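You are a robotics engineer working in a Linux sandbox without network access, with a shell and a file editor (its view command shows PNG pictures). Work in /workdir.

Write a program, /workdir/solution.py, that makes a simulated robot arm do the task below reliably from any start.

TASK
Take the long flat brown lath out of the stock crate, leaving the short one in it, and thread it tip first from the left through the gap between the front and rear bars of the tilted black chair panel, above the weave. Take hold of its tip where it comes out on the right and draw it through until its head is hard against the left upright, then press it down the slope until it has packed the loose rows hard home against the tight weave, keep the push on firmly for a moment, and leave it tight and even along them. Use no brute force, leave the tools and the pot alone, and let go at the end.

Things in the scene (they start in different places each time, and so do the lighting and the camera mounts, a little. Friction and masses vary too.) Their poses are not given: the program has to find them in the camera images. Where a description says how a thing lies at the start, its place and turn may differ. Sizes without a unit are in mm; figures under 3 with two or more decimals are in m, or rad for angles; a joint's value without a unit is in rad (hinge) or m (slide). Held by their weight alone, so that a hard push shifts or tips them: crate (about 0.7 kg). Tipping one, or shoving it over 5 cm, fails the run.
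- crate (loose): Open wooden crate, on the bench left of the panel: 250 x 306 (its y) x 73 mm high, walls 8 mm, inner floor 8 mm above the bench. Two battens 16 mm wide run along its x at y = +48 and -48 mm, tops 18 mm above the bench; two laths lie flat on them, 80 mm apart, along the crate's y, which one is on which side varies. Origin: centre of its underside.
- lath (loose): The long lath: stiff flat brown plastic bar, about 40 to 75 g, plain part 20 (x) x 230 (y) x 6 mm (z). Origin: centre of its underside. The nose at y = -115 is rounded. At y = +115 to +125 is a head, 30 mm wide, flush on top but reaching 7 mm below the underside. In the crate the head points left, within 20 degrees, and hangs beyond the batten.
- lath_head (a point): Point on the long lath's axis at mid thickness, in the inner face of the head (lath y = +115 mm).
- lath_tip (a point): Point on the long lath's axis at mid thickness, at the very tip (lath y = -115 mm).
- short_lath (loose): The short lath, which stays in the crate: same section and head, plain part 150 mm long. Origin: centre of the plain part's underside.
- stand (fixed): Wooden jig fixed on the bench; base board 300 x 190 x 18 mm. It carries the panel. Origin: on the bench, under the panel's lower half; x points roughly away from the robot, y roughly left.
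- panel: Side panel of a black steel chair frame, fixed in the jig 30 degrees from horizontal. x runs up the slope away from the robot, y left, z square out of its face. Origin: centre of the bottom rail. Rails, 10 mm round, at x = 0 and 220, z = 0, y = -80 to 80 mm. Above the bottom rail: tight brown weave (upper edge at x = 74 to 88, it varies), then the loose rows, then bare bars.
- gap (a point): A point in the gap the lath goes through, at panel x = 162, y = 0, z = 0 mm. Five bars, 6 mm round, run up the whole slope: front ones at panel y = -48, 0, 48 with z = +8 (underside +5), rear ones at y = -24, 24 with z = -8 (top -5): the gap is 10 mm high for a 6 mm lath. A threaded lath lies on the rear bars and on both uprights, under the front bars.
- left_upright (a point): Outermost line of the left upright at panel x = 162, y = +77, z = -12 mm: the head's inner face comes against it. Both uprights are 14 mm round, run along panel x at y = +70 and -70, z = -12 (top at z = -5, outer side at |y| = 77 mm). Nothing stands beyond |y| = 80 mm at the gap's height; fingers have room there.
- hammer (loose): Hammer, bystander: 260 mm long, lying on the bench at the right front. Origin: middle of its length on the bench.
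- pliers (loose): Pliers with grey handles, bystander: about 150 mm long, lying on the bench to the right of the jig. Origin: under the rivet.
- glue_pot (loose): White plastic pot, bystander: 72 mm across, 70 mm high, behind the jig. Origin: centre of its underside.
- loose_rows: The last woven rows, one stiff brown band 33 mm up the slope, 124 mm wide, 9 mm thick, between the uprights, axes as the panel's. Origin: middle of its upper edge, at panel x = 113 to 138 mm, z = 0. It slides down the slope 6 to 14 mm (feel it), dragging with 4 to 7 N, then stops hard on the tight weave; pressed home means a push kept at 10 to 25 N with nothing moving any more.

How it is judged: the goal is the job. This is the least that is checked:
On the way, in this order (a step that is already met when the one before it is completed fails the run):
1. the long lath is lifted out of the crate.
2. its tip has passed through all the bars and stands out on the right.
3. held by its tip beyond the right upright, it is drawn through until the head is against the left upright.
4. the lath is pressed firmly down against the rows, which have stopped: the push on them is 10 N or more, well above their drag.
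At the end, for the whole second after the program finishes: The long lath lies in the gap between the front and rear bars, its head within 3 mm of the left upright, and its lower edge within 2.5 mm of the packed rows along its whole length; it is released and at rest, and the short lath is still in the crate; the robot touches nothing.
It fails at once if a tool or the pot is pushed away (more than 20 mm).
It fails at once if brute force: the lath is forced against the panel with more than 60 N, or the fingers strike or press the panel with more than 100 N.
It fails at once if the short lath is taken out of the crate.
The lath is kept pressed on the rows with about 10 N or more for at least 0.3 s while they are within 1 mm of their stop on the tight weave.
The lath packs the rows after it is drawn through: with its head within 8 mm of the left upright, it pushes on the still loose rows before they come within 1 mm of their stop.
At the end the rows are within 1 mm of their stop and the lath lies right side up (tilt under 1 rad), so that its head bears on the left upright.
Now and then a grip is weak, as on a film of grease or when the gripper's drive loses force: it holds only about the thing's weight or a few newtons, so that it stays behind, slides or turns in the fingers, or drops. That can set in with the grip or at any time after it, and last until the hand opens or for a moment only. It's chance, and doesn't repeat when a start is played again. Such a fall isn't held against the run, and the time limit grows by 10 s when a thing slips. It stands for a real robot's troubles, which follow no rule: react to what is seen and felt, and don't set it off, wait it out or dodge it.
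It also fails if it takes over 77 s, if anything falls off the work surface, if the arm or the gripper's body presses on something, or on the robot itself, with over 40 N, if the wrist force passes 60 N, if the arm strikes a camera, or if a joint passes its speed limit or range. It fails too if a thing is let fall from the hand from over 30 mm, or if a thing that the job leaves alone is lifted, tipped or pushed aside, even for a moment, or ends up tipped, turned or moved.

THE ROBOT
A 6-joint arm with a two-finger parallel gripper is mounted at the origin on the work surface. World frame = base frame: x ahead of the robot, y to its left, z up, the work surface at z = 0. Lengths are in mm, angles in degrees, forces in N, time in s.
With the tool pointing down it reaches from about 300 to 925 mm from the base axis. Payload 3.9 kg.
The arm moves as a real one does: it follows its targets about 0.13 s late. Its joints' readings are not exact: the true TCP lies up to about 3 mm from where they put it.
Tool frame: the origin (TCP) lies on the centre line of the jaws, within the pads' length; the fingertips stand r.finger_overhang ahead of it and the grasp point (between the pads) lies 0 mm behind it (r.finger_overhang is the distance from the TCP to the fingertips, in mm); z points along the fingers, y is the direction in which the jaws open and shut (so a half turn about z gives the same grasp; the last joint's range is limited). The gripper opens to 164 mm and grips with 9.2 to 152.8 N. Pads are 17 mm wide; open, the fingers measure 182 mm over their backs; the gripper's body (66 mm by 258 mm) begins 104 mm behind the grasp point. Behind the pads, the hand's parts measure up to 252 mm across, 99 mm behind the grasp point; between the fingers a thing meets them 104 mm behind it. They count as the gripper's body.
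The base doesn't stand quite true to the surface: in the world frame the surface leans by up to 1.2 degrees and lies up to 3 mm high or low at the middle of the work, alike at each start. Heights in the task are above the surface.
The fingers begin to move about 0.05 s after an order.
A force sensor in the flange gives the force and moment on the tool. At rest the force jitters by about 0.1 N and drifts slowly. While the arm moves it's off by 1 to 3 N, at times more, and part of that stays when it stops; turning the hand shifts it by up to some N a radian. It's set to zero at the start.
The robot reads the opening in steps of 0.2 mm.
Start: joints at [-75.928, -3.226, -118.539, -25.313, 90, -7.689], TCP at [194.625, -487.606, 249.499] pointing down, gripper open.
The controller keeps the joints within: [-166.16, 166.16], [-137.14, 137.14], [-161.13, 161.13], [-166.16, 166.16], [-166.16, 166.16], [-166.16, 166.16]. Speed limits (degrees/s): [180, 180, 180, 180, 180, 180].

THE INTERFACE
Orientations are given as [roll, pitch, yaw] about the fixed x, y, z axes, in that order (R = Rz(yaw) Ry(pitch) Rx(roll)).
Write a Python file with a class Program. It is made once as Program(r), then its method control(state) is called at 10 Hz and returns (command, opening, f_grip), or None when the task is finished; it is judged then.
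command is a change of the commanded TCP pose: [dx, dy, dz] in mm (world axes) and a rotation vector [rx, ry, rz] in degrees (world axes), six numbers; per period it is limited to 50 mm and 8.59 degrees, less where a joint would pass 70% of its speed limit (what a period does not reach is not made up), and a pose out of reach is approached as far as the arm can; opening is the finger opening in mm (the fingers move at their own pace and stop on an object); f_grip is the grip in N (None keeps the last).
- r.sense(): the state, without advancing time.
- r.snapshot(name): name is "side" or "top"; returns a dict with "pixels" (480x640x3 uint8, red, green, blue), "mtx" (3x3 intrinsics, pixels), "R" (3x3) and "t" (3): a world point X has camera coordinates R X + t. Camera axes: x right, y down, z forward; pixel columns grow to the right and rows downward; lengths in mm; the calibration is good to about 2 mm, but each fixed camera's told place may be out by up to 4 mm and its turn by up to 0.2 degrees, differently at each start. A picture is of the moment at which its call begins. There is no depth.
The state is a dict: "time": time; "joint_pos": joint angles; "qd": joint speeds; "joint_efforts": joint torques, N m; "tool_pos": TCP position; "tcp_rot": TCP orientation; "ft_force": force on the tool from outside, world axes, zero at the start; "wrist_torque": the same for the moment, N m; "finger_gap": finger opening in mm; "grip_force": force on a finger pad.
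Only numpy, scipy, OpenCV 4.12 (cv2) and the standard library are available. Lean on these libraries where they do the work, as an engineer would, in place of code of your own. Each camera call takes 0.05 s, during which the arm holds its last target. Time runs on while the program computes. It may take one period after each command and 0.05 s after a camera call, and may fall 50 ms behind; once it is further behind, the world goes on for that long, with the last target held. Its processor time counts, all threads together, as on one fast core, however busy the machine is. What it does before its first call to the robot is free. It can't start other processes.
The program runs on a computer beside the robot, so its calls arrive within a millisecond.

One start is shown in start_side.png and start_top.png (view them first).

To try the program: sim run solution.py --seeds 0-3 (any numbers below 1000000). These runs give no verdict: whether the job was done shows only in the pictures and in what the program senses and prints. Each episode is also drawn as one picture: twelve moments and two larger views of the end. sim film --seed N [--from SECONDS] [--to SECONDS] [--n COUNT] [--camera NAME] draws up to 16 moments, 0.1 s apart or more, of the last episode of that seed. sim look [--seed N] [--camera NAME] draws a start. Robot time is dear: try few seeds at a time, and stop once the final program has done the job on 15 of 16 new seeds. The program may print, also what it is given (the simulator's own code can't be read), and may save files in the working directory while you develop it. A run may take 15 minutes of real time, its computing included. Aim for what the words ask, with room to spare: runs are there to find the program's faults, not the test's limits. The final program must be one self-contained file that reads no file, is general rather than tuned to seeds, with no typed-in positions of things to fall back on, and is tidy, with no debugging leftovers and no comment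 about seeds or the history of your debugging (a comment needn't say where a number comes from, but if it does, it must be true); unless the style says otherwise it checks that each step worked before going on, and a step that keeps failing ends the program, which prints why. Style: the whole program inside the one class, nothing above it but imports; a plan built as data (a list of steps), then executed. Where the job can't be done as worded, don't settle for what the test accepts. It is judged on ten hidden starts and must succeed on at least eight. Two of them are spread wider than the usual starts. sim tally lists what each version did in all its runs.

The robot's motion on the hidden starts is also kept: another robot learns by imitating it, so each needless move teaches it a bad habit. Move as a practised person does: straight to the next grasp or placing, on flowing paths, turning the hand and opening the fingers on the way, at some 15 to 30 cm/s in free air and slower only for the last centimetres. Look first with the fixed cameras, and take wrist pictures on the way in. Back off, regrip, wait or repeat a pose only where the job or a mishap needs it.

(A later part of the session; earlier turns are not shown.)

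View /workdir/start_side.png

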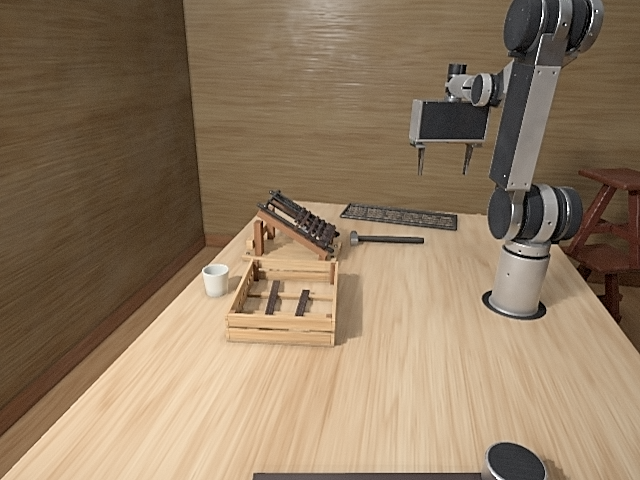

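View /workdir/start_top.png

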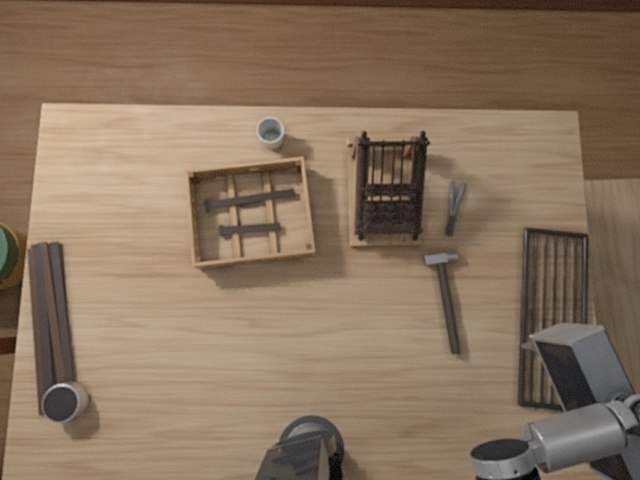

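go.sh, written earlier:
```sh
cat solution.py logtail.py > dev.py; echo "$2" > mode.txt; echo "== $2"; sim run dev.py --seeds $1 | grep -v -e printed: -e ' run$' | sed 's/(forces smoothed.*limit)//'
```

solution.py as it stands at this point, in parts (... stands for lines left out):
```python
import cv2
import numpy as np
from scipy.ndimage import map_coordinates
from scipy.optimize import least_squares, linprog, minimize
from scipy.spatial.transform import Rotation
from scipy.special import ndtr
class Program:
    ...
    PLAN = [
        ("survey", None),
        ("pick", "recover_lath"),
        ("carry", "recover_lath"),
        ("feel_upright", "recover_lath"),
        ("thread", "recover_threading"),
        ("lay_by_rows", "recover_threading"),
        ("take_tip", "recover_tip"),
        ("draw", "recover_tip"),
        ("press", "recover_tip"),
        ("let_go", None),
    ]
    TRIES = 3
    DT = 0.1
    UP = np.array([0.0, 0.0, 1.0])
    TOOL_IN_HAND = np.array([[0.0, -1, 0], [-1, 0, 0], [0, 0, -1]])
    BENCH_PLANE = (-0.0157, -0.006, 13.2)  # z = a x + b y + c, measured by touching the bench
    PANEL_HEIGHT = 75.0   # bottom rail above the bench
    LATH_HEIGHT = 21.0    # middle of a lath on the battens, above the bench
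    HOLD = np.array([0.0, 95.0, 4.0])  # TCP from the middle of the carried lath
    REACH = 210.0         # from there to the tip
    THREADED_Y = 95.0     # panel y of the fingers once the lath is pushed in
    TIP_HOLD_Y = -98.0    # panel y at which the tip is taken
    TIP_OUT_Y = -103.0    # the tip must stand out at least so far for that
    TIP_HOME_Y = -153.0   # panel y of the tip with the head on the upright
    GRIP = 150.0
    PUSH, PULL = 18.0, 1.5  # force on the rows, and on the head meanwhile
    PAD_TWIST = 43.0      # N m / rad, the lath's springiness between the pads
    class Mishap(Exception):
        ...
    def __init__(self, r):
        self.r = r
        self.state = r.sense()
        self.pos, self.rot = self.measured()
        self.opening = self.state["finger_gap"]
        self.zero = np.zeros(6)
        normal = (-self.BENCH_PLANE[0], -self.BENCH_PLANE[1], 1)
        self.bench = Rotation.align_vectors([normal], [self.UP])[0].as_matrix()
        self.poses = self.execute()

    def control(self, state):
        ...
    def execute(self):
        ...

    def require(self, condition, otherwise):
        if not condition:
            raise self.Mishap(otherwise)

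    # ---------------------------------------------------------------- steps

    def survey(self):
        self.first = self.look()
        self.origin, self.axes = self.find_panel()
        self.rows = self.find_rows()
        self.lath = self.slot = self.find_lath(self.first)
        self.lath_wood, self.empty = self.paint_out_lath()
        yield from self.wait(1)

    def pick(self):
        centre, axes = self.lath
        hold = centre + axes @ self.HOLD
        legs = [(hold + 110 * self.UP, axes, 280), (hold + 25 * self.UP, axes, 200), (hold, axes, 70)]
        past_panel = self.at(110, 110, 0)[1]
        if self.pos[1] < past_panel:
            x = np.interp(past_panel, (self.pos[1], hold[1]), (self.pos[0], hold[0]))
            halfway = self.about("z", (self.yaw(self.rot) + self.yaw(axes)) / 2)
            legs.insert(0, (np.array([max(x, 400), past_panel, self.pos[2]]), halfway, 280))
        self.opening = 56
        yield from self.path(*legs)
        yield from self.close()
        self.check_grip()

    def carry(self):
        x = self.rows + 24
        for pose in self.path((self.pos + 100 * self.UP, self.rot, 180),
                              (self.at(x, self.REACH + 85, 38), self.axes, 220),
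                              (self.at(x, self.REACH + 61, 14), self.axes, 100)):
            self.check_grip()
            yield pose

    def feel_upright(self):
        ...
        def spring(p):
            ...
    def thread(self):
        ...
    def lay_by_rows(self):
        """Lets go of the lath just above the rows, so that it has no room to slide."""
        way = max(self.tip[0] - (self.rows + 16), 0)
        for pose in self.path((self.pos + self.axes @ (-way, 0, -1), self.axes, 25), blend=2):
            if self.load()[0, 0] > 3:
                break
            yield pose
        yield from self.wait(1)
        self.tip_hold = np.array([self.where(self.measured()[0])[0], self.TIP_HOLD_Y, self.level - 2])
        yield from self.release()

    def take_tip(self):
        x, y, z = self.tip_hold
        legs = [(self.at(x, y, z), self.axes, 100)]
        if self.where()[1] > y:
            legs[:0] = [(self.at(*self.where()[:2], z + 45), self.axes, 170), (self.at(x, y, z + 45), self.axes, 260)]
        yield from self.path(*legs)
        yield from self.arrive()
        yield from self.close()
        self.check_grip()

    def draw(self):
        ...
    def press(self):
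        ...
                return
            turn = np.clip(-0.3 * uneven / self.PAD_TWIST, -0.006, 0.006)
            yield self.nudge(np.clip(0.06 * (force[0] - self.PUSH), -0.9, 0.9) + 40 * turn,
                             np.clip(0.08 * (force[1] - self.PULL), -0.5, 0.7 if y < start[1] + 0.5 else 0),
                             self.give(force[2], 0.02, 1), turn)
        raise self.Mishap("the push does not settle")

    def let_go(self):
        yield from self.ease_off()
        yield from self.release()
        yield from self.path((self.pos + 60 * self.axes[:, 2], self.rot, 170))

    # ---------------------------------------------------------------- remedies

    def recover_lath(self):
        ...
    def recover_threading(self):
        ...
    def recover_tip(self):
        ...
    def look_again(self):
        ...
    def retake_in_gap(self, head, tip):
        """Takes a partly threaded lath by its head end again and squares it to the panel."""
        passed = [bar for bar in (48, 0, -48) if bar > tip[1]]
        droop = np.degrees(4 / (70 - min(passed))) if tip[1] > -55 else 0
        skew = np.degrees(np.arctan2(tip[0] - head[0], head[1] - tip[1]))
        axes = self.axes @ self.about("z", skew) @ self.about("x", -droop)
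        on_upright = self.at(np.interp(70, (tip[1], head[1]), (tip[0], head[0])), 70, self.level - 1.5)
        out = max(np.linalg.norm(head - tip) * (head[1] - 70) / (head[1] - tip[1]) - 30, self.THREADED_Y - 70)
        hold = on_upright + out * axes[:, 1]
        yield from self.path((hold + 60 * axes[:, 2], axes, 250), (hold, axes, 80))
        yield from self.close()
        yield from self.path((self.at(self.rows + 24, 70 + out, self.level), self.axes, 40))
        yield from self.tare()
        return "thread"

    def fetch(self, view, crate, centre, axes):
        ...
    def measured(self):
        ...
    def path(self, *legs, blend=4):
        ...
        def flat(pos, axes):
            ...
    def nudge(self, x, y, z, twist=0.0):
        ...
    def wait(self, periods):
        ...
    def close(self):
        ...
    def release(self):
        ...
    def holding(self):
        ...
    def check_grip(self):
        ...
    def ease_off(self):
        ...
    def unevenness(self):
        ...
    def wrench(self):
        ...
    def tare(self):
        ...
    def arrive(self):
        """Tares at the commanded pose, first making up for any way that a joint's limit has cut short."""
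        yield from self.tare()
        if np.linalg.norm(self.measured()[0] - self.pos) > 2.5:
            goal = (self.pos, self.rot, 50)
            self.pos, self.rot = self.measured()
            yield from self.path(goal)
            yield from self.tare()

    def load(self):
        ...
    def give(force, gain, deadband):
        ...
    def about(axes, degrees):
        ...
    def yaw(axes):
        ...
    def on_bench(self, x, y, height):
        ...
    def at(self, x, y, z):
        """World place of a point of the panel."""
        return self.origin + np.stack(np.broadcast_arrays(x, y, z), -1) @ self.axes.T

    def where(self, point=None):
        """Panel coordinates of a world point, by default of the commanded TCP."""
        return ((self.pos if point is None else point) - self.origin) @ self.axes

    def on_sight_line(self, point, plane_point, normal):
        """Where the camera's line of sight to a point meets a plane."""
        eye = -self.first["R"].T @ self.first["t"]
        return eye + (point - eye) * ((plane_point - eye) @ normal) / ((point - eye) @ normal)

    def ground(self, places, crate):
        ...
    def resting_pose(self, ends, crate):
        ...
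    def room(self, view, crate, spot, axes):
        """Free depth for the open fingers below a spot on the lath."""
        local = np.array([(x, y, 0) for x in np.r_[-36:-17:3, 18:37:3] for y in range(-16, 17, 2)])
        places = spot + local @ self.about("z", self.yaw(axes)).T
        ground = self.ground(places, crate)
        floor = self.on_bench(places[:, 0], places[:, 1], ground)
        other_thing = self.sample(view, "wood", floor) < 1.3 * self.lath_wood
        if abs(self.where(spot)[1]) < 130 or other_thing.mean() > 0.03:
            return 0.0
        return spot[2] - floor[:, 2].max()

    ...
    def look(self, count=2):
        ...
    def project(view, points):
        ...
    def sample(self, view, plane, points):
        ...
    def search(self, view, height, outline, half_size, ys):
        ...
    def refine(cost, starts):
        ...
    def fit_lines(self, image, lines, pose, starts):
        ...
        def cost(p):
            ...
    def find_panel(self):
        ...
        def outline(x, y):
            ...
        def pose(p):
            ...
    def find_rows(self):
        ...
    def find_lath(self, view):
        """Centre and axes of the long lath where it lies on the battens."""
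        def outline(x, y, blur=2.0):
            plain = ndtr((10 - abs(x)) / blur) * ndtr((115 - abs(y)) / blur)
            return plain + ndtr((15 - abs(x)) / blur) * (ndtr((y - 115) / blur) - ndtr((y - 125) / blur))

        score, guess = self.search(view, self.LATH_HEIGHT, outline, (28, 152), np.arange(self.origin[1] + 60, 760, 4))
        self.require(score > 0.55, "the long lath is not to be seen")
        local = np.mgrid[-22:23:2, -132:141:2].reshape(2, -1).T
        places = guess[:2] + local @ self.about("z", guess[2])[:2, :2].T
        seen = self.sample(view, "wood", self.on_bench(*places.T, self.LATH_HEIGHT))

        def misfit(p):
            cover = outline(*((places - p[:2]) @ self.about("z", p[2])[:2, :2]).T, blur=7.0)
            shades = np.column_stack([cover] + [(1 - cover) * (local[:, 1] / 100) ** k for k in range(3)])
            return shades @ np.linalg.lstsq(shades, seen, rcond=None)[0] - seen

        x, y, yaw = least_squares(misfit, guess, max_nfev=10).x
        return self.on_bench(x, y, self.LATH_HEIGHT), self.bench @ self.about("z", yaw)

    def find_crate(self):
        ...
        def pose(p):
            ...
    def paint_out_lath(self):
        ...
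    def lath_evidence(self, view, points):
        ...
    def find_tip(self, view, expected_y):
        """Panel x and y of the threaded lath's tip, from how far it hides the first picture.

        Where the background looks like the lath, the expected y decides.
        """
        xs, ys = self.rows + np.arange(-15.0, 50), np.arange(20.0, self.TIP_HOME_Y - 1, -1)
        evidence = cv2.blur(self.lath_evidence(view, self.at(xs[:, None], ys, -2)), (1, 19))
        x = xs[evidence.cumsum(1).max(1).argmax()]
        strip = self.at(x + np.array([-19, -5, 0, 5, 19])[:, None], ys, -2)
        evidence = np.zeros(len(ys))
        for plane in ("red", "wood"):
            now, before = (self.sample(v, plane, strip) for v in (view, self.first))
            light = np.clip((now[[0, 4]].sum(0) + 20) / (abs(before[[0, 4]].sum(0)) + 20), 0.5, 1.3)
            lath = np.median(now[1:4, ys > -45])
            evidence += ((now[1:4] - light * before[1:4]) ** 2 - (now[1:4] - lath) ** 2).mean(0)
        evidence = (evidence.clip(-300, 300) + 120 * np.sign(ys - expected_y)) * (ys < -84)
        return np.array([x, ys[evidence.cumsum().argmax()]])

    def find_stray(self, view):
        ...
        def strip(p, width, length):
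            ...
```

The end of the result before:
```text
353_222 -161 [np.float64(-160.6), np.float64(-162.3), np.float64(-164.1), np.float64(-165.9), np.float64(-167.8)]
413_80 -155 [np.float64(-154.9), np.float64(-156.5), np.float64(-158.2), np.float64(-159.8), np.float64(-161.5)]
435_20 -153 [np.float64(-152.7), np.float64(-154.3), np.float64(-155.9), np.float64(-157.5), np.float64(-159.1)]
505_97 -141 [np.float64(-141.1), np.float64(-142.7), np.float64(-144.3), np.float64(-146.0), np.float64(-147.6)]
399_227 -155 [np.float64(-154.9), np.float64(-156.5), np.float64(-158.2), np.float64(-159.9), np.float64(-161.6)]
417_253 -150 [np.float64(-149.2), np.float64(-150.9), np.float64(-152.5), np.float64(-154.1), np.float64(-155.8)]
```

```bash
cd /workdir; python3 - <<'E'
s=open('solution.py').read()
def rep(a,b,n=1):
    global s
    assert s.count(a)==n,(a,s.count(a)); s=s.replace(a,b)
rep('''        self.rows = self.find_rows()
''','''        self.rows = self.find_rows()
        self.lane = self.choose_lane()
''')
rep('''        x = self.rows + 24
''','')
rep("self.at(x, self.REACH + 85, 38), self.axes, 220","self.at(self.lane, self.REACH + 85, 38), self.axes, 220")
rep("self.at(x, self.REACH + 61, 14)","self.at(self.lane, self.REACH + 61, 14)")
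rep("self.at(self.rows + 24, 70 + out","self.at(self.lane, 70 + out")
rep("xs, ys = self.rows + np.arange(-15.0, 50), np","xs, ys = np.arange(self.rows - 15, self.lane + 25), np")
rep('''    def on_sight_line(self''','''    def choose_lane(self):
        """Panel x to thread at: close above the rows, or higher if the elbow cannot fold so far."""
        normal = self.axes[:, 2]
        for x in np.arange(self.rows + 24, 195, 2):
            wrist = self.at(x, np.arange(self.THREADED_Y, 300, 10), 0) + 303 * normal
            heading = np.arctan2(wrist[:, 1], wrist[:, 0]) - np.arcsin(70 / np.hypot(wrist[:, 0], wrist[:, 1]))
            outward = np.column_stack([np.cos(heading), np.sin(heading)])
            tilt = np.arctan2(-outward @ normal[:2], normal[2])
            span = np.hypot((wrist[:, :2] * outward).sum(1) - 219 * np.cos(tilt), wrist[:, 2] - 280 - 219 * np.sin(tilt))
            if span.min() > 153:  # shoulder to wrist joint; 143 at the elbow's limit
                break
        return x

    def on_sight_line(self''')
rep('''        """Free depth for the open fingers below a spot on the lath."""
        local = np.array([(x, y, 0) for x in np.r_[-36:-17:3, 18:37:3] for y in range(-16, 17, 2)])
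        places = spot + local @ self.about("z", self.yaw(axes)).T
        ground = self.ground(places, crate)
        floor = self.on_bench(places[:, 0], places[:, 1], ground)
        other_thing = self.sample(view, "wood", floor) < 1.3 * self.lath_wood
        if abs(self.where(spot)[1]) < 130 or other_thing.mean() > 0.03:
            return 0.0
''','''        """Free depth for the open fingers below a spot on the lath; none if the hand would hit something."""
        hand = self.about("z", self.yaw(axes))
        fingers = spot + [(x, y, 0) for x in np.r_[-36:-17:3, 18:37:3] for y in range(-16, 17, 2)] @ hand.T
        body = spot + [(x, y, 85) for x in range(-135, 136, 15) for y in (-40, 0, 40)] @ hand.T
        floor = self.on_bench(fingers[:, 0], fingers[:, 1], self.ground(fingers, crate))
        other_thing = self.sample(view, "wood", floor) < 1.3 * self.lath_wood
        x, y, z = self.where(np.r_[fingers, body]).T
        if other_thing.mean() > 0.03 or np.any((x > -60) & (x < 262) & (abs(y) < 94) & (z < 22)):
            return 0.0
''')
rep("self.axes, 25), blend=2)","self.axes, 25 + way / 2), blend=2)")
open('solution.py','w').write(s)
E
sh go.sh 30 ""; sh go.sh 28 "carry 19 30"; sh go.sh 31 "carry 21 19.9"; sh go.sh 32 "carry 5 19.9 silent"
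```

```text
== 
seed 30: ran (26.3 s)
  peaks : {'wrist_N': 16.93, 'joint_speed': 0.41}
    d/log_353_222
      tip [ 172. -110.] hand [170.   95.    0.5] rows 128.0
    The lath is threaded, drawn home and packed.
    j3 min (-160, 'lay_by_rows')
seed 30 drawn, picture: /workdir/pics/film_62_30.png
== carry 19 30
seed 28: ran (31.96 s, 0.26 s of it while the program computed)
  peaks : {'wrist_N': 17.75, 'joint_speed': 0.3}
    d/log_445_-35
    5.6 s, carry: the grip is weak
      inject at 7.2
      rest [421. 358.  25.] yaw 13 rise -0.1
      tip [ 150. -115.] hand [151.   95.    2.6] rows 127.0
    The lath is threaded, drawn home and packed.
    j3 min (-154, 'let_go')
seed 28 drawn, picture: /workdir/pics/film_63_28.png
== carry 21 19.9
seed 31: ran (35.92 s, 0.22 s of it while the program computed)
  peaks : {'wrist_N': 17.76, 'joint_speed': 0.38}
    d/log_444_120
      inject at 7.1
    7.2 s, carry: the grip is weak
      rest [476. 267.  25.] yaw -5 rise -0.4
      tip [ 140. -113.] hand [141.   95.    6.6] rows 117.0
    The lath is threaded, drawn home and packed.
    j3 min (-150, 'take_tip')
seed 31 drawn, picture: /workdir/pics/film_64_31.png
== carry 5 19.9 silent
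seed 32: ran (32.07 s, 0.62 s of it while the program computed)
  peaks : {'wrist_N': 5.29, 'joint_speed': 0.38}
    d/log_394_148
      inject at 5.5
    10.6 s, feel_upright: the tip finds no upright
      rest [536. 353.  59.] yaw 6 rise 26.8
      rest [536. 353.  59.] yaw 6 rise 26.7
      rest [536. 353.  59.] yaw 6 rise 26.7
    Giving up: the lath will not lie flat in the crate
    j3 min (-150, 'carry')
seed 32 drawn, picture: /workdir/pics/film_65_32.png
```

View /workdir/pics/film_65_32.png

```bash
cd /workdir; python3 - <<'E'
import pickle,cv2,numpy as np
vs,o,A=pickle.load(open('d/log_394_148.pkl','rb'))
cv2.imwrite('v.png',cv2.resize(np.hstack([vs[i][2]['red'][130:330,90:330] for i in(0,1,2)]).astype('uint8'),None,fx=2.5,fy=2.5,interpolation=cv2.INTER_CUBIC))
E
awk '$1>10.4 && $1<20 && NR%2==0' d/log_394_148.txt
```

View /workdir/v.png

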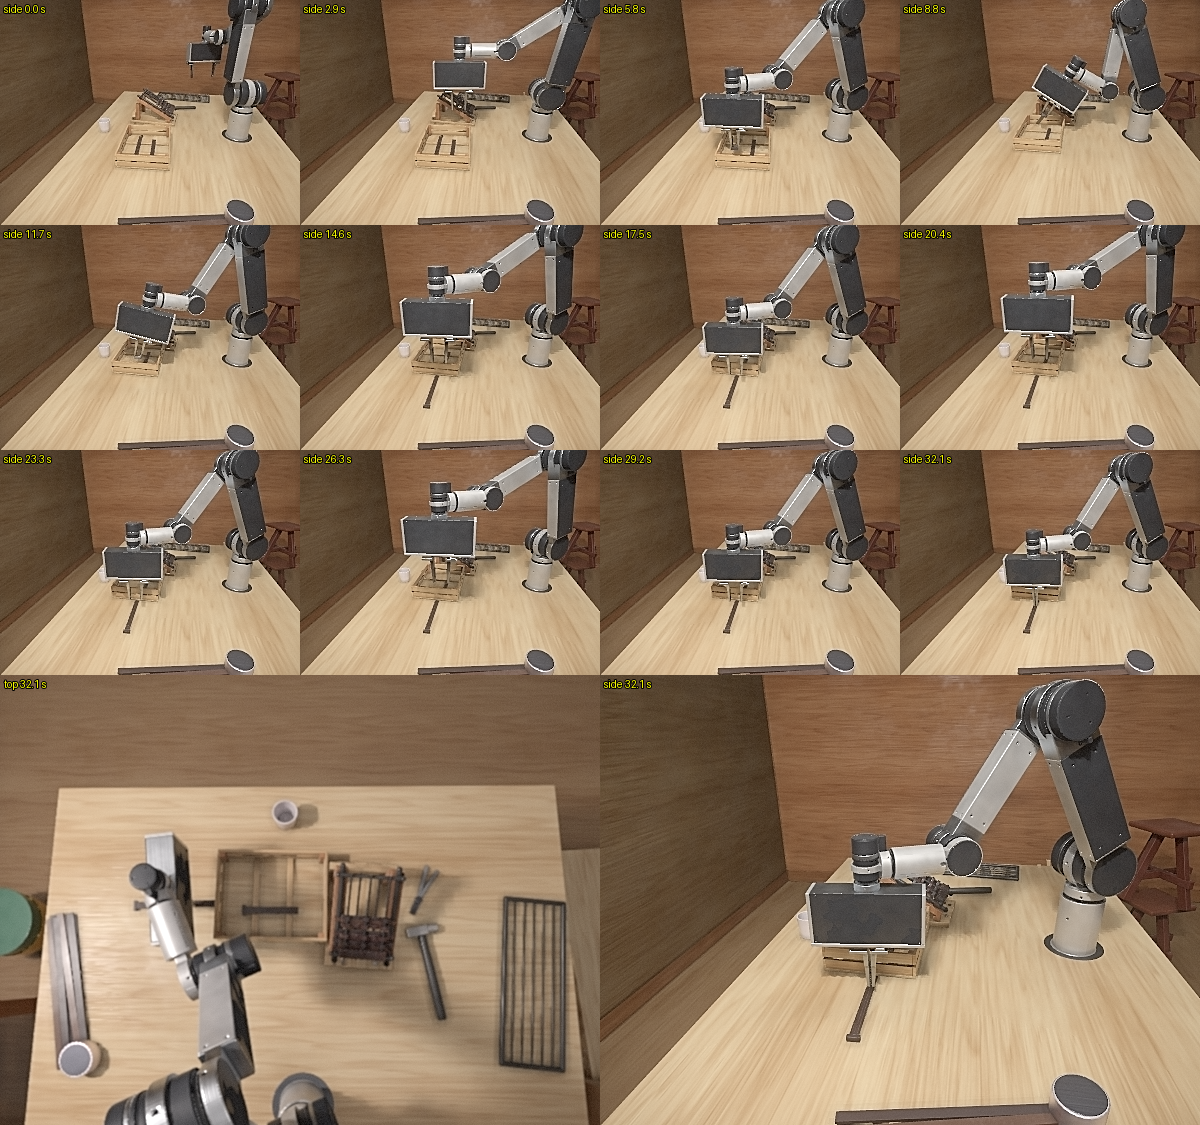

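```text
 10.6 feel_upright p  140.08  270.85 -16.49 a -0.03  0.01 -0.00 f  -0.1   0.2  -1.3 m  0.05  0.07  0.01 gap  20.2 150.0
 10.8 feel_upright p  139.75  271.97 -18.15 a -0.06  0.28  0.07 f   0.2  -3.9  -3.9 m -0.88 -0.01  0.04 gap  20.2 150.0
 11.0 feel_upright p  137.26  287.28 -18.49 a  0.15  2.40  0.55 f  -0.3  -4.6  -3.8 m -1.04  0.11 -0.03 gap  20.2 150.0
 11.2 feel_upright p  133.53  318.74 -17.61 a  0.62  6.39  1.65 f   0.4  -4.3  -4.1 m -0.96 -0.06 -0.00 gap  20.0 150.0
 11.4 feel_upright p  129.06  354.29 -16.25 a  1.13 10.87  2.93 f  -0.8  -4.2  -4.1 m -0.99 -0.24 -0.00 gap  20.0 150.0
 11.6 feel_upright p  124.44  389.91 -14.91 a  1.52 15.39  4.24 f   0.8  -4.2  -3.5 m -0.97 -0.42  0.01 gap  20.0 150.0
 11.8 feel_upright p  120.25  425.66 -13.04 a  1.85 19.86  5.58 f   0.5  -3.8  -4.1 m -0.91 -0.61 -0.01 gap  20.0 150.0
 12.0 feel_upright p  115.92  461.16 -11.53 a  2.06 24.32  6.95 f  -0.2  -3.6  -4.3 m -0.95 -0.81 -0.00 gap  20.0 150.0
 12.2 feel_upright p  110.04  491.10 -14.27 a  2.17 28.02  8.12 f   2.4  -2.6  -1.8 m -0.89 -0.98 -0.02 gap  20.0 150.0
 12.4 feel_upright p   98.09  504.23 -30.81 a  2.21 29.72  8.63 f   1.1  -3.0  -2.7 m -0.94 -0.97  0.00 gap  20.0 150.0
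 12.6 feel_upright p   84.87  506.85 -55.07 a  2.26 29.89  8.70 f   0.9  -4.0  -3.4 m -0.92 -1.02  0.01 gap  20.2 150.0
 12.8 feel_upright p   73.04  507.08 -75.74 a  2.26 29.93  8.70 f   1.5  -3.2  -4.0 m -0.87 -1.03 -0.01 gap  20.0 150.0
 13.0 feel_upright p   65.87  507.34 -87.56 a  2.29 29.95  8.71 f   1.0  -3.2  -4.0 m -0.84 -1.02 -0.02 gap  20.0 150.0
 13.2 feel_upright p   64.30  507.68 -91.11 a  2.33 29.87  8.70 f   3.5  -3.9  -0.5 m -0.97 -1.01  0.05 gap  20.0 150.0
 13.4 feel_upright p   63.06  507.35 -91.88 a  2.29 29.97  8.71 f   1.7  -3.1  -3.6 m -0.87 -1.02 -0.03 gap  36.2   0.0
 13.6 feel_upright p   63.11  507.05 -90.66 a  2.25 30.04  8.72 f   0.8  -3.1  -4.9 m -0.84 -1.04 -0.04 gap  45.8   0.0
 13.8 feel_upright p   71.99  507.10 -75.03 a  2.24 30.07  8.73 f   0.5  -3.3  -5.0 m -0.86 -1.03 -0.04 gap  46.0   0.0
 14.0 feel_upright p   90.45  507.61 -43.98 a  2.28 29.99  8.72 f   1.6  -3.9  -4.7 m -0.86 -1.04 -0.01 gap  46.0   0.0
 14.2 feel_upright p  106.40  514.36  -7.69 a  2.21 29.96  8.48 f   1.9  -4.1  -4.0 m -0.95 -1.10  0.03 gap  46.0   0.0
 14.4 feel_upright p  111.12  538.64  33.65 a  2.03 29.97  7.78 f   1.8  -4.1  -3.8 m -0.89 -1.07 -0.00 gap  46.0   0.0
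 14.6 feel_upright p  109.89  572.06  77.64 a  1.78 29.99  6.84 f   1.2  -3.6  -3.9 m -0.85 -1.03 -0.03 gap  46.0   0.0
 14.8 feel_upright p  108.16  606.23 121.75 a  1.52 30.01  5.86 f   1.3  -3.7  -4.6 m -0.83 -1.01 -0.03 gap  46.0   0.0
 15.0 feel_upright p  106.63  636.49 161.04 a  1.34 29.99  5.01 f   0.5  -2.9  -3.2 m -0.76 -0.95 -0.09 gap  46.0   0.0
 15.2 feel_upright p  105.98  651.14 180.76 a  1.25 29.96  4.58 f   0.5  -2.3  -2.5 m -0.78 -0.96 -0.08 gap  46.0   0.0
 15.7 feel_upright p  105.88  653.52 183.62 a  1.18 30.00  4.47 f   0.8  -3.4  -4.2 m -0.85 -1.03 -0.05 gap  46.0   0.0
 15.9 feel_upright p  106.40  647.18 176.54 a  1.27 30.01  4.78 f   1.3  -2.3  -1.5 m -0.76 -0.93 -0.09 gap  46.0   0.0
 16.1 feel_upright p  109.68  621.64 151.51 a  1.48 30.02  5.60 f   0.6  -3.5  -2.6 m -0.80 -0.99 -0.06 gap  46.0   0.0
 16.3 feel_upright p  114.09  586.76 117.62 a  1.77 30.01  6.73 f   1.2  -3.5  -3.4 m -0.85 -1.02 -0.02 gap  46.0   0.0
 16.5 feel_upright p  119.15  551.24  83.69 a  2.14 29.92  7.90 f   0.8  -3.1  -3.2 m -0.88 -1.03 -0.03 gap  46.0   0.0
 16.7 feel_upright p  123.44  515.79  48.96 a  2.45 29.90  9.08 f   0.5  -3.8  -2.3 m -0.91 -1.04 -0.03 gap  46.0   0.0
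 16.9 feel_upright p  124.17  487.00  15.84 a  2.67 29.87 10.01 f   1.5  -4.5  -3.9 m -0.98 -1.09  0.04 gap  46.0   0.0
 17.1 feel_upright p  115.12  476.63 -12.86 a  2.77 29.87 10.35 f   2.0  -4.0  -3.2 m -0.91 -1.05  0.02 gap  46.0   0.0
 17.3 feel_upright p  101.11  475.85 -39.07 a  2.79 29.87 10.41 f   1.2  -3.8  -3.3 m -0.87 -1.02 -0.02 gap  46.0   0.0
 17.5 feel_upright p   88.29  475.93 -61.59 a  2.78 29.90 10.43 f   0.8  -4.0  -4.4 m -0.86 -1.02 -0.03 gap  46.0   0.0
 17.7 feel_upright p   80.13  476.05 -76.26 a  2.78 29.90 10.43 f   0.8  -3.8  -3.4 m -0.85 -1.02 -0.03 gap  46.0   0.0
 17.9 feel_upright p   75.09  476.06 -85.18 a  2.78 29.91 10.43 f   1.0  -4.2  -4.2 m -0.86 -1.02 -0.03 gap  46.0   0.0
 18.1 feel_upright p   73.36  476.10 -88.26 a  2.78 29.91 10.43 f   1.7  -3.2  -3.7 m -0.86 -1.02 -0.02 gap  46.0   0.0
 18.3 feel_upright p   73.28  476.11 -88.55 a  2.78 29.90 10.43 f   1.9  -3.3  -3.2 m -0.86 -1.03 -0.01 gap  29.9   0.0
 18.5 feel_upright p   73.15  476.08 -88.61 a  2.77 29.91 10.43 f   1.8  -3.3  -3.7 m -0.87 -1.01 -0.00 gap   2.8   0.0
 18.7 feel_upright p   73.22  476.04 -88.62 a  2.77 29.90 10.43 f   1.9  -3.3  -3.2 m -0.86 -1.01 -0.02 gap   0.4   0.0
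 18.9 feel_upright p   73.14  476.05 -88.63 a  2.77 29.91 10.43 f   2.0  -3.3  -3.3 m -0.86 -1.01 -0.01 gap   3.7   0.0
 19.1 feel_upright p   73.13  476.01 -88.66 a  2.77 29.91 10.43 f   2.0  -3.5  -3.1 m -0.86 -1.01 -0.01 gap  31.2   0.0
 19.3 feel_upright p   73.06  475.61 -87.49 a  2.72 30.01 10.44 f   1.3  -3.3  -4.3 m -0.84 -1.04 -0.01 gap  45.8   0.0
 19.5 feel_upright p   82.00  475.59 -71.87 a  2.71 30.03 10.44 f   0.7  -3.7  -4.9 m -0.83 -1.04 -0.04 gap  46.0   0.0
 19.7 feel_upright p  100.44  475.90 -40.98 a  2.74 29.97 10.44 f   1.0  -4.1  -4.6 m -0.84 -1.02 -0.04 gap  46.0   0.0
 19.9 feel_upright p  116.37  482.88  -5.65 a  2.64 29.93 10.13 f   1.8  -5.0  -3.0 m -0.96 -1.12  0.04 gap  46.0   0.0
```

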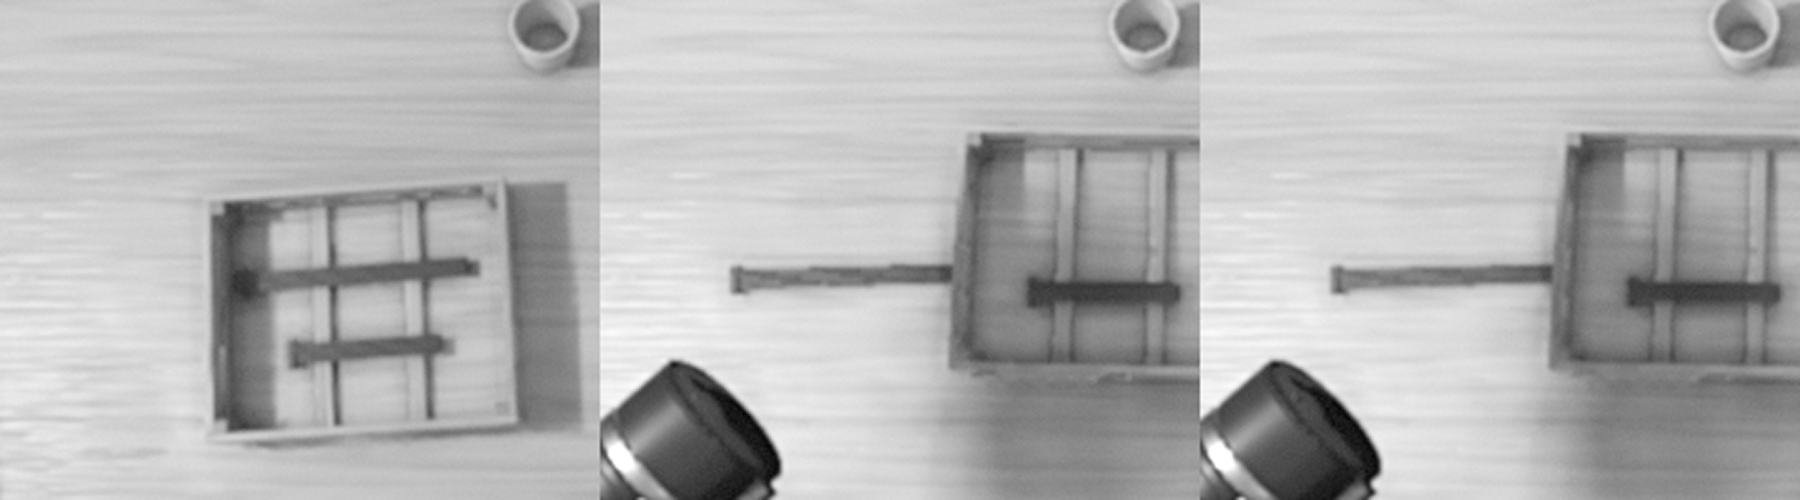

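```bash
cd /workdir; python3 - <<'E'
import glob,numpy as np
for f in sorted(glob.glob('d/log*txt')):
    M=[];
    for l in open(f):
        l=l.split()
        if l[1]=='carry':
            if M and float(l[0])-t>.25 or float(l[-1])<100 or float(l[-2])>19: break
            M.append([float(x) for x in l[15:18]]);t=float(l[0])
    M=np.array(M)-M[0];print(f[6:-4],len(M),abs(M).max(0).round(2),end=' | ')
E
echo; awk '$1>5.3&&$1<8' d/log_394_148.txt
```

```text
353_222 23 [0.17 1.29 0.06] | 394_148 5 [0.11 0.04 0.04] | 399_227 23 [0.18 1.22 0.11] | 410_154 23 [0.15 1.31 0.08] | 413_80 12 [0.22 0.24 0.09] | 417_253 24 [0.21 1.24 0.1 ] | 435_20 24 [0.14 1.31 0.06] | 443_105 22 [0.15 1.33 0.07] | 443_157 24 [0.23 1.24 0.14] | 444_120 21 [0.18 1.33 0.12] | 445_-35 2 [0.01 0.01 0.01] | 449_167 24 [0.2  1.31 0.09] | 452_141 23 [0.23 1.29 0.13] | 456_-2 20 [0.21 1.25 0.11] | 464_76 21 [0.19 1.28 0.1 ] | 466_118 23 [0.17 1.34 0.1 ] | 467_185 16 [0.21 0.78 0.11] | 468_56 13 [0.16 0.42 0.11] | 472_197 22 [0.15 1.31 0.09] | 482_162 23 [0.2  1.25 0.11] | 484_100 24 [0.18 1.25 0.09] | 505_97 24 [0.2  1.28 0.1 ] | 511_21 19 [0.16 1.22 0.09] | 532_196 13 [0.21 0.43 0.13] | 
  5.4 carry        p   63.78  506.86 -87.83 a  2.22 30.13  8.74 f  -2.4  -0.0  -1.4 m  0.06  0.01 -0.06 gap  18.2 150.0
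  5.5 carry        p   69.66  506.96 -78.35 a  2.25 30.07  8.73 f  -2.2   0.6  -0.9 m  0.09 -0.04 -0.07 gap  18.2 150.0
  5.6 carry        p   77.42  507.06 -65.19 a  2.27 30.03  8.71 f  -1.6  -0.2  -0.3 m  0.08 -0.03 -0.08 gap  19.7 150.0
  5.7 carry        p   86.00  507.00 -50.17 a  2.29 29.99  8.70 f  -2.0  -0.1  -0.4 m  0.07 -0.04 -0.06 gap  20.0 150.0
  5.8 carry        p   94.54  506.18 -34.92 a  2.36 29.83  8.63 f  -0.2  -0.0   0.4 m  0.03 -0.08 -0.05 gap  20.0 150.0
  5.9 carry        p  103.09  502.64 -20.95 a  2.42 29.18  8.44 f  -0.7   1.7   0.0 m  0.18 -0.06 -0.13 gap  20.0 150.0
  6.0 carry        p  109.78  493.55  -9.84 a  2.42 27.88  8.04 f  -0.2   2.4  -0.4 m  0.18  0.03 -0.12 gap  20.0 150.0
  6.1 carry        p  114.52  478.72  -2.11 a  2.38 25.80  7.39 f   0.1   1.1   0.3 m  0.14  0.12 -0.10 gap  20.0 150.0
  6.2 carry        p  118.10  459.76   3.35 a  2.28 23.16  6.58 f  -0.5   0.5   0.2 m  0.05  0.25 -0.07 gap  20.0 150.0
  6.3 carry        p  121.16  439.01   7.89 a  2.14 20.26  5.70 f  -1.4   0.7   0.2 m  0.01  0.40 -0.06 gap  20.0 150.0
  6.4 carry        p  124.25  418.77  12.65 a  2.13 17.27  4.79 f  -0.9   6.7   4.9 m  1.45  0.79 -0.48 gap  20.0 150.0
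  6.5 carry        p  127.33  397.56  17.10 a  1.91 14.23  3.91 f  -1.6   3.2   2.5 m  0.64  0.90 -0.27 gap  20.0 150.0
  6.6 carry        p  130.21  376.13  21.35 a  1.63 11.22  3.04 f  -1.7   3.5   3.8 m  0.71  1.00 -0.24 gap  20.0 150.0
  6.7 carry        p  133.37  354.84  25.92 a  1.33  8.18  2.19 f  -2.5   3.3   3.7 m  0.69  1.11 -0.20 gap  20.2 150.0
  6.8 carry        p  136.48  334.37  30.03 a  1.02  5.27  1.40 f  -1.9   3.0   2.9 m  0.78  1.21 -0.18 gap  20.2 150.0
  6.9 carry        p  138.83  315.86  32.32 a  0.70  2.85  0.75 f  -2.4   3.0   4.1 m  0.70  1.24 -0.11 gap  20.2 150.0
  7.0 carry        p  140.48  300.69  31.84 a  0.42  1.17  0.31 f  -2.8   2.8   4.3 m  0.83  1.26 -0.09 gap  20.2 150.0
  7.1 carry        p  141.30  289.34  28.43 a  0.23  0.28  0.09 f  -2.5   3.0   3.8 m  0.83  1.14 -0.04 gap  20.0 150.0
  7.2 carry        p  141.65  281.53  23.58 a  0.17 -0.05  0.01 f  -1.6   3.3   4.0 m  0.77  1.03 -0.02 gap  20.0 150.0
  7.3 carry        p  141.56  276.22  19.16 a  0.12 -0.13 -0.01 f  -1.8   3.0   3.1 m  0.75  1.02 -0.01 gap  20.0 150.0
  7.4 feel_upright p  141.09  273.04  16.23 a  0.06 -0.10 -0.01 f  -2.0   2.7   3.8 m  0.76  1.00 -0.01 gap  20.0 150.0
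  7.5 feel_upright p  140.69  271.78  14.92 a  0.04 -0.06 -0.00 f  -2.0   3.5   4.0 m  0.81  0.99  0.00 gap  20.0 150.0
  7.6 feel_upright p  140.48  271.32  14.52 a  0.02 -0.04 -0.00 f  -2.0   3.6   4.1 m  0.87  1.00 -0.01 gap  20.0 150.0
  7.7 feel_upright p  140.36  271.21  14.35 a  0.02 -0.03  0.00 f   0.0  -0.1  -0.1 m  0.01 -0.01  0.00 gap  20.0 150.0
  7.8 feel_upright p  140.27  271.17  14.14 a  0.01 -0.03  0.01 f   0.5   0.3   0.3 m  0.00 -0.03  0.00 gap  20.0 150.0
  7.9 feel_upright p  139.82  271.02  13.21 a -0.00  0.02  0.01 f  -0.0  -0.2   0.0 m -0.05 -0.01  0.00 gap  20.0 150.0
```

```bash
cd /workdir; python3 - <<'E'
s=open('solution.py').read()
def rep(a,b,n=1):
    global s
    assert s.count(a)==n,(a,s.count(a)); s=s.replace(a,b)
rep('''    def carry(self):
''','''    def carry(self):
        """Lifts the lath out and brings its tip over the left upright, tilted like the panel."""
        self.zero = self.wrench()
''')
rep('''            self.check_grip()
            yield pose
''','''            self.check_grip()
            self.require(np.hypot(*self.load()[1, ::2]) < 0.5, "the lath catches on something")
            yield pose
''')
rep('''    def pick(self):
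''','''    def pick(self):
        """Takes the lath by its edges, next to the head."""
''')
rep('''    def take_tip(self):
''','''    def take_tip(self):
        """Steps over the panel, unless the hand is on the right already, and grips the tip."""
''')
rep('''    def let_go(self):
''','''    def let_go(self):
        """Eases off, opens and lifts the hand clear."""
''')
rep('''    def survey(self):
''','''    def survey(self):
        """Finds the panel, the rows and the lath in one look from above."""
''')
rep('''        self.pos, self.rot = self.measured()
        self.opening = self.state''','''        self.pos, self.rot = self.measured()  # the commanded pose from here on
        self.opening = self.state''')
rep('''        normal = self.axes[:, 2]
        for x in np.arange(self.rows + 24, 195, 2):
            wrist = self.at(x, np.arange(self.THREADED_Y, 300, 10), 0) + 303 * normal
            heading = np.arctan2(wrist[:, 1], wrist[:, 0]) - np.arcsin(70 / np.hypot(wrist[:, 0], wrist[:, 1]))
''','''        hand, link, sideways, shoulder = 303, 219, 70, 280  # the arm's sizes, fitted to its joint readings
        normal = self.axes[:, 2]
        for x in np.arange(self.rows + 24, 195, 2):
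            wrist = self.at(x, np.arange(self.THREADED_Y, 300, 10), 0) + hand * normal
            heading = np.arctan2(wrist[:, 1], wrist[:, 0]) - np.arcsin(sideways / np.hypot(*wrist.T[:2]))
''')
rep('''            span = np.hypot((wrist[:, :2] * outward).sum(1) - 219 * np.cos(tilt), wrist[:, 2] - 280 - 219 * np.sin(tilt))
            if span.min() > 153:  # shoulder to wrist joint; 143 at the elbow's limit''','''            span = np.hypot((wrist[:, :2] * outward).sum(1) - link * np.cos(tilt),
                            wrist[:, 2] - shoulder - link * np.sin(tilt))
            if span.min() > 153:  # shoulder to fourth joint; 143 at the elbow's limit''')
rep('''"""Centre and axes of the long lath where it lies on the battens."""''','''"""Centre and axes of the long lath where it lies flat on the battens."""''')
open('solution.py','w').write(s)
E
awk 'length>120' solution.py; sh go.sh 32 "carry 5 19.9 silent"; sed -n 85,300p solution.py
```

```text
== carry 5 19.9 silent
seed 32: ran (42.66 s, 0.46 s of it while the program computed)
  peaks : {'wrist_N': 18.0, 'joint_speed': 0.39}
    d/log_394_148
      inject at 5.5
    6.4 s, carry: the lath catches on something
      rest [541. 255.  49.] yaw 4 rise 17.7
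      rest [543. 242.  24.] yaw 5 rise -0.3
      tip [ 138. -114.] hand [140.   95.    4.6] rows 116.0
    The lath is threaded, drawn home and packed.
    j3 min (-157, 'take_tip')
seed 32 drawn, picture: /workdir/pics/film_66_32.png
                except self.Mishap as reason:
                    print(f"Giving up: {reason}")
                    return
        print("The lath is threaded, drawn home and packed.")

    def require(self, condition, otherwise):
        if not condition:
            raise self.Mishap(otherwise)

    # ---------------------------------------------------------------- steps

    def survey(self):
        """Finds the panel, the rows and the lath in one look from above."""
        self.first = self.look()
        self.origin, self.axes = self.find_panel()
        self.rows = self.find_rows()
        self.lane = self.choose_lane()
        self.lath = self.slot = self.find_lath(self.first)
        self.lath_wood, self.empty = self.paint_out_lath()
        yield from self.wait(1)

    def pick(self):
        """Takes the lath by its edges, next to the head."""
        centre, axes = self.lath
        hold = centre + axes @ self.HOLD
        legs = [(hold + 110 * self.UP, axes, 280), (hold + 25 * self.UP, axes, 200), (hold, axes, 70)]
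        past_panel = self.at(110, 110, 0)[1]
        if self.pos[1] < past_panel:
            x = np.interp(past_panel, (self.pos[1], hold[1]), (self.pos[0], hold[0]))
            halfway = self.about("z", (self.yaw(self.rot) + self.yaw(axes)) / 2)
            legs.insert(0, (np.array([max(x, 400), past_panel, self.pos[2]]), halfway, 280))
        self.opening = 56
        yield from self.path(*legs)
        yield from self.close()
        self.check_grip()

    def carry(self):
        """Lifts the lath out and brings its tip over the left upright, tilted like the panel."""
        self.zero = self.wrench()
        for pose in self.path((self.pos + 100 * self.UP, self.rot, 180),
                              (self.at(self.lane, self.REACH + 85, 38), self.axes, 220),
                              (self.at(self.lane, self.REACH + 61, 14), self.axes, 100)):
            self.check_grip()
            self.require(np.hypot(*self.load()[1, ::2]) < 0.5, "the lath catches on something")
            yield pose

    def feel_upright(self):
        """Lowers the tip onto the left upright, whose top is level with the floor of the gap."""
        yield from self.wait(1)
        yield from self.arrive()
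        heights, forces = [], []
        while len(forces) < 5 or np.mean(forces[-2:]) - np.mean(forces[:4]) < 1.5:
            self.check_grip()
            self.require(self.where()[2] > -17, "the tip finds no upright")
            yield self.nudge(0, 0, -1.1)
            heights.append(self.where(self.measured()[0])[2])
            forces.append(self.load()[0, 2])

        def spring(p):
            offset, stiffness, touch = p
            return offset + stiffness * np.maximum(touch - heights, 0) - forces

        touch = least_squares(spring, (0, 0.3, heights[-1] + 5)).x[2]
        self.require(touch < 11, "the tip touches too early")
        self.level = touch + 1.5
        yield from self.path((self.at(*self.where()[:2], self.level), self.axes, 40), blend=2)

    def thread(self):
        """Pushes the lath in, giving way to the bars, and looks for its tip on the right."""
        stride = 0.0
        while (left := self.where()[1] - self.THREADED_Y) > 0.1:
            force = self.load()[0]
            self.require(self.holding(), "the lath has left the fingers")
            self.require(force[1] < 7, "the lath jams")
            stride = min(stride + 2, 6, 1 + 0.4 * left, left)
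            yield self.nudge(0, -stride, self.give(force[2], 0.1, 1.2))
        yield from self.wait(2)
        self.level = self.where()[2]
        self.tip = self.find_tip(self.look(1), self.THREADED_Y - self.REACH)
        self.require(self.tip[1] < self.TIP_OUT_Y, "the tip does not stand out far enough")
        self.camera_shift = self.where()[0] - self.tip[0]

    def lay_by_rows(self):
        """Lets go of the lath just above the rows, so that it has no room to slide."""
        way = max(self.tip[0] - (self.rows + 16), 0)
        for pose in self.path((self.pos + self.axes @ (-way, 0, -1), self.axes, 25 + way / 2), blend=2):
            if self.load()[0, 0] > 3:
                break
            yield pose
        yield from self.wait(1)
        self.tip_hold = np.array([self.where(self.measured()[0])[0], self.TIP_HOLD_Y, self.level - 2])
        yield from self.release()

    def take_tip(self):
        """Steps over the panel, unless the hand is on the right already, and grips the tip."""
        x, y, z = self.tip_hold
        legs = [(self.at(x, y, z), self.axes, 100)]
        if self.where()[1] > y:
            legs[:0] = [(self.at(*self.where()[:2], z + 45), self.axes, 170), (self.at(x, y, z + 45), self.axes, 260)]
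        yield from self.path(*legs)
        yield from self.arrive()
        yield from self.close()
        self.check_grip()

    def draw(self):
        """Pulls on the tip until the head stops on the left upright."""
        home = self.where()[1] + self.TIP_HOME_Y - self.tip[1]
        yield self.nudge(0, -1, 0.5)
        while (force := self.load()[0])[1] < 6:
            left = self.where()[1] - home
            self.check_grip()
            self.require(left > -10, "the tip slides in the fingers")
            yield self.nudge(0, -np.clip(0.35 * (left - 3), 1, 4), self.give(force[2], 0.03, 1))
        self.require(self.where(self.measured()[0])[1] - home < 12, "the lath sticks before its head is home")

    def press(self):
        """Pushes down the slope until nothing moves, and keeps the push on.

        The hand turns so that the push bears near the middle of the rows, which it can only do
        with the lath flush along them. A light pull keeps the head on the upright.
        """
        start = self.where(self.measured()[0])
        kept = []
        for _ in range(120):
            force, uneven = self.load()[0], self.unevenness()
            x, y, _ = self.where(self.measured()[0])
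            self.check_grip()
            self.require(y > start[1] - 4, "the tip slides in the fingers")
            self.require(x > start[0] - 35, "the rows do not stop")
            kept = kept + [x] if abs(force[0] - self.PUSH) < 3 and abs(uneven) < 0.35 else []
            if len(kept) >= 9 and np.ptp(kept[-9:]) < 0.4:
                return
            turn = np.clip(-0.3 * uneven / self.PAD_TWIST, -0.006, 0.006)
            yield self.nudge(np.clip(0.06 * (force[0] - self.PUSH), -0.9, 0.9) + 40 * turn,
                             np.clip(0.08 * (force[1] - self.PULL), -0.5, 0.7 if y < start[1] + 0.5 else 0),
                             self.give(force[2], 0.02, 1), turn)
        raise self.Mishap("the push does not settle")

    def let_go(self):
        """Eases off, opens and lifts the hand clear."""
        yield from self.ease_off()
        yield from self.release()
        yield from self.path((self.pos + 60 * self.axes[:, 2], self.rot, 170))

    # ---------------------------------------------------------------- remedies

    def recover_lath(self):
        """Lays the lath back where it came from while it still hangs in the fingers, then starts anew."""
        centre, axes = self.lath
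        hold = centre + axes @ self.HOLD + 2 * self.UP
        legs = [(hold + min(20, self.pos[2] - hold[2]) * self.UP, axes, 150), (hold, axes, 70)]
        if np.linalg.norm((self.pos - hold)[:2]) > 10:
            legs.insert(0, (hold + 95 * self.UP, axes, 180))
        for pose in self.path(*legs):
            if not self.holding():
                break
            yield pose
        return (yield from self.look_again())

    def recover_threading(self):
        """Backs a jammed lath out; otherwise leaves it in the gap and takes a new hold."""
        x, y, z = self.where()
        if self.holding() and self.load()[0, 1] > 4:
            for pose in self.path((self.at(x, self.REACH + 66, z), self.axes, 80),
                                  (self.at(x, self.REACH + 85, 38), self.axes, 100)):
                if not self.holding():
                    break
                yield pose
            return (yield from self.recover_lath())
        return (yield from self.look_again())

    def recover_tip(self):
        """Lets go, draws the open fingers off the tip to see it, and takes it afresh."""
        expected_y = self.tip[1] + self.where()[1] - self.tip_hold[1]
        yield from self.ease_off()
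        yield from self.release()
        yield from self.path((self.at(self.where()[0], -205, self.level - 2), self.axes, 150))
        yield from self.wait(1)
        self.tip = self.find_tip(self.look(), expected_y)
        if self.tip[1] >= self.TIP_OUT_Y:
            return (yield from self.look_again())
        self.tip_hold = np.array([self.tip[0] + self.camera_shift + 1.5,
                                  min(self.tip[1] + 16, self.TIP_HOLD_Y), self.level - 2])
        return "take_tip"

    def look_again(self):
        """Takes the arm out of the camera's way, finds the lath, and gets it ready for a step."""
        for _ in range(self.TRIES):
            yield from self.release()
            aside = np.array([450, self.slot[0][1] + 250, 290])
            yield from self.path((self.pos + 100 * self.rot[:, 2], self.rot, 200), (aside, self.bench, 280))
            yield from self.wait(1)
            view = self.look()
            ends = self.find_stray(view)
            head, tip = (self.where(self.on_sight_line(end, self.at(0, 0, -2), self.axes[:, 2])) for end in ends)
            if tip[1] < 50 and head[1] > 80 and self.rows < tip[0] < 215:
                return (yield from self.retake_in_gap(head, tip))
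            crate = self.find_crate()
            centre, axes = self.resting_pose(ends, crate)
            on_battens = abs(axes[2, 1] - self.bench[2, 1]) < 0.01 and axes[1, 1] > 0.87
            if on_battens and self.room(view, crate, centre + self.HOLD[1] * axes[:, 1], axes) > 10:
                self.lath = self.find_lath(view)
                return "pick"
            yield from self.fetch(view, crate, centre, axes)
        raise self.Mishap("the lath will not lie flat in the crate")

    def retake_in_gap(self, head, tip):
        """Takes a partly threaded lath by its head end again and squares it to the panel."""
        passed = [bar for bar in (48, 0, -48) if bar > tip[1]]
        droop = np.degrees(4 / (70 - min(passed))) if tip[1] > -55 else 0
        skew = np.degrees(np.arctan2(tip[0] - head[0], head[1] - tip[1]))
        axes = self.axes @ self.about("z", skew) @ self.about("x", -droop)
        on_upright = self.at(np.interp(70, (tip[1], head[1]), (tip[0], head[0])), 70, self.level - 1.5)
        out = max(np.linalg.norm(head - tip) * (head[1] - 70) / (head[1] - tip[1]) - 30, self.THREADED_Y - 70)
        hold = on_upright + out * axes[:, 1]
        yield from self.path((hold + 60 * axes[:, 2], axes, 250), (hold, axes, 80))
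```

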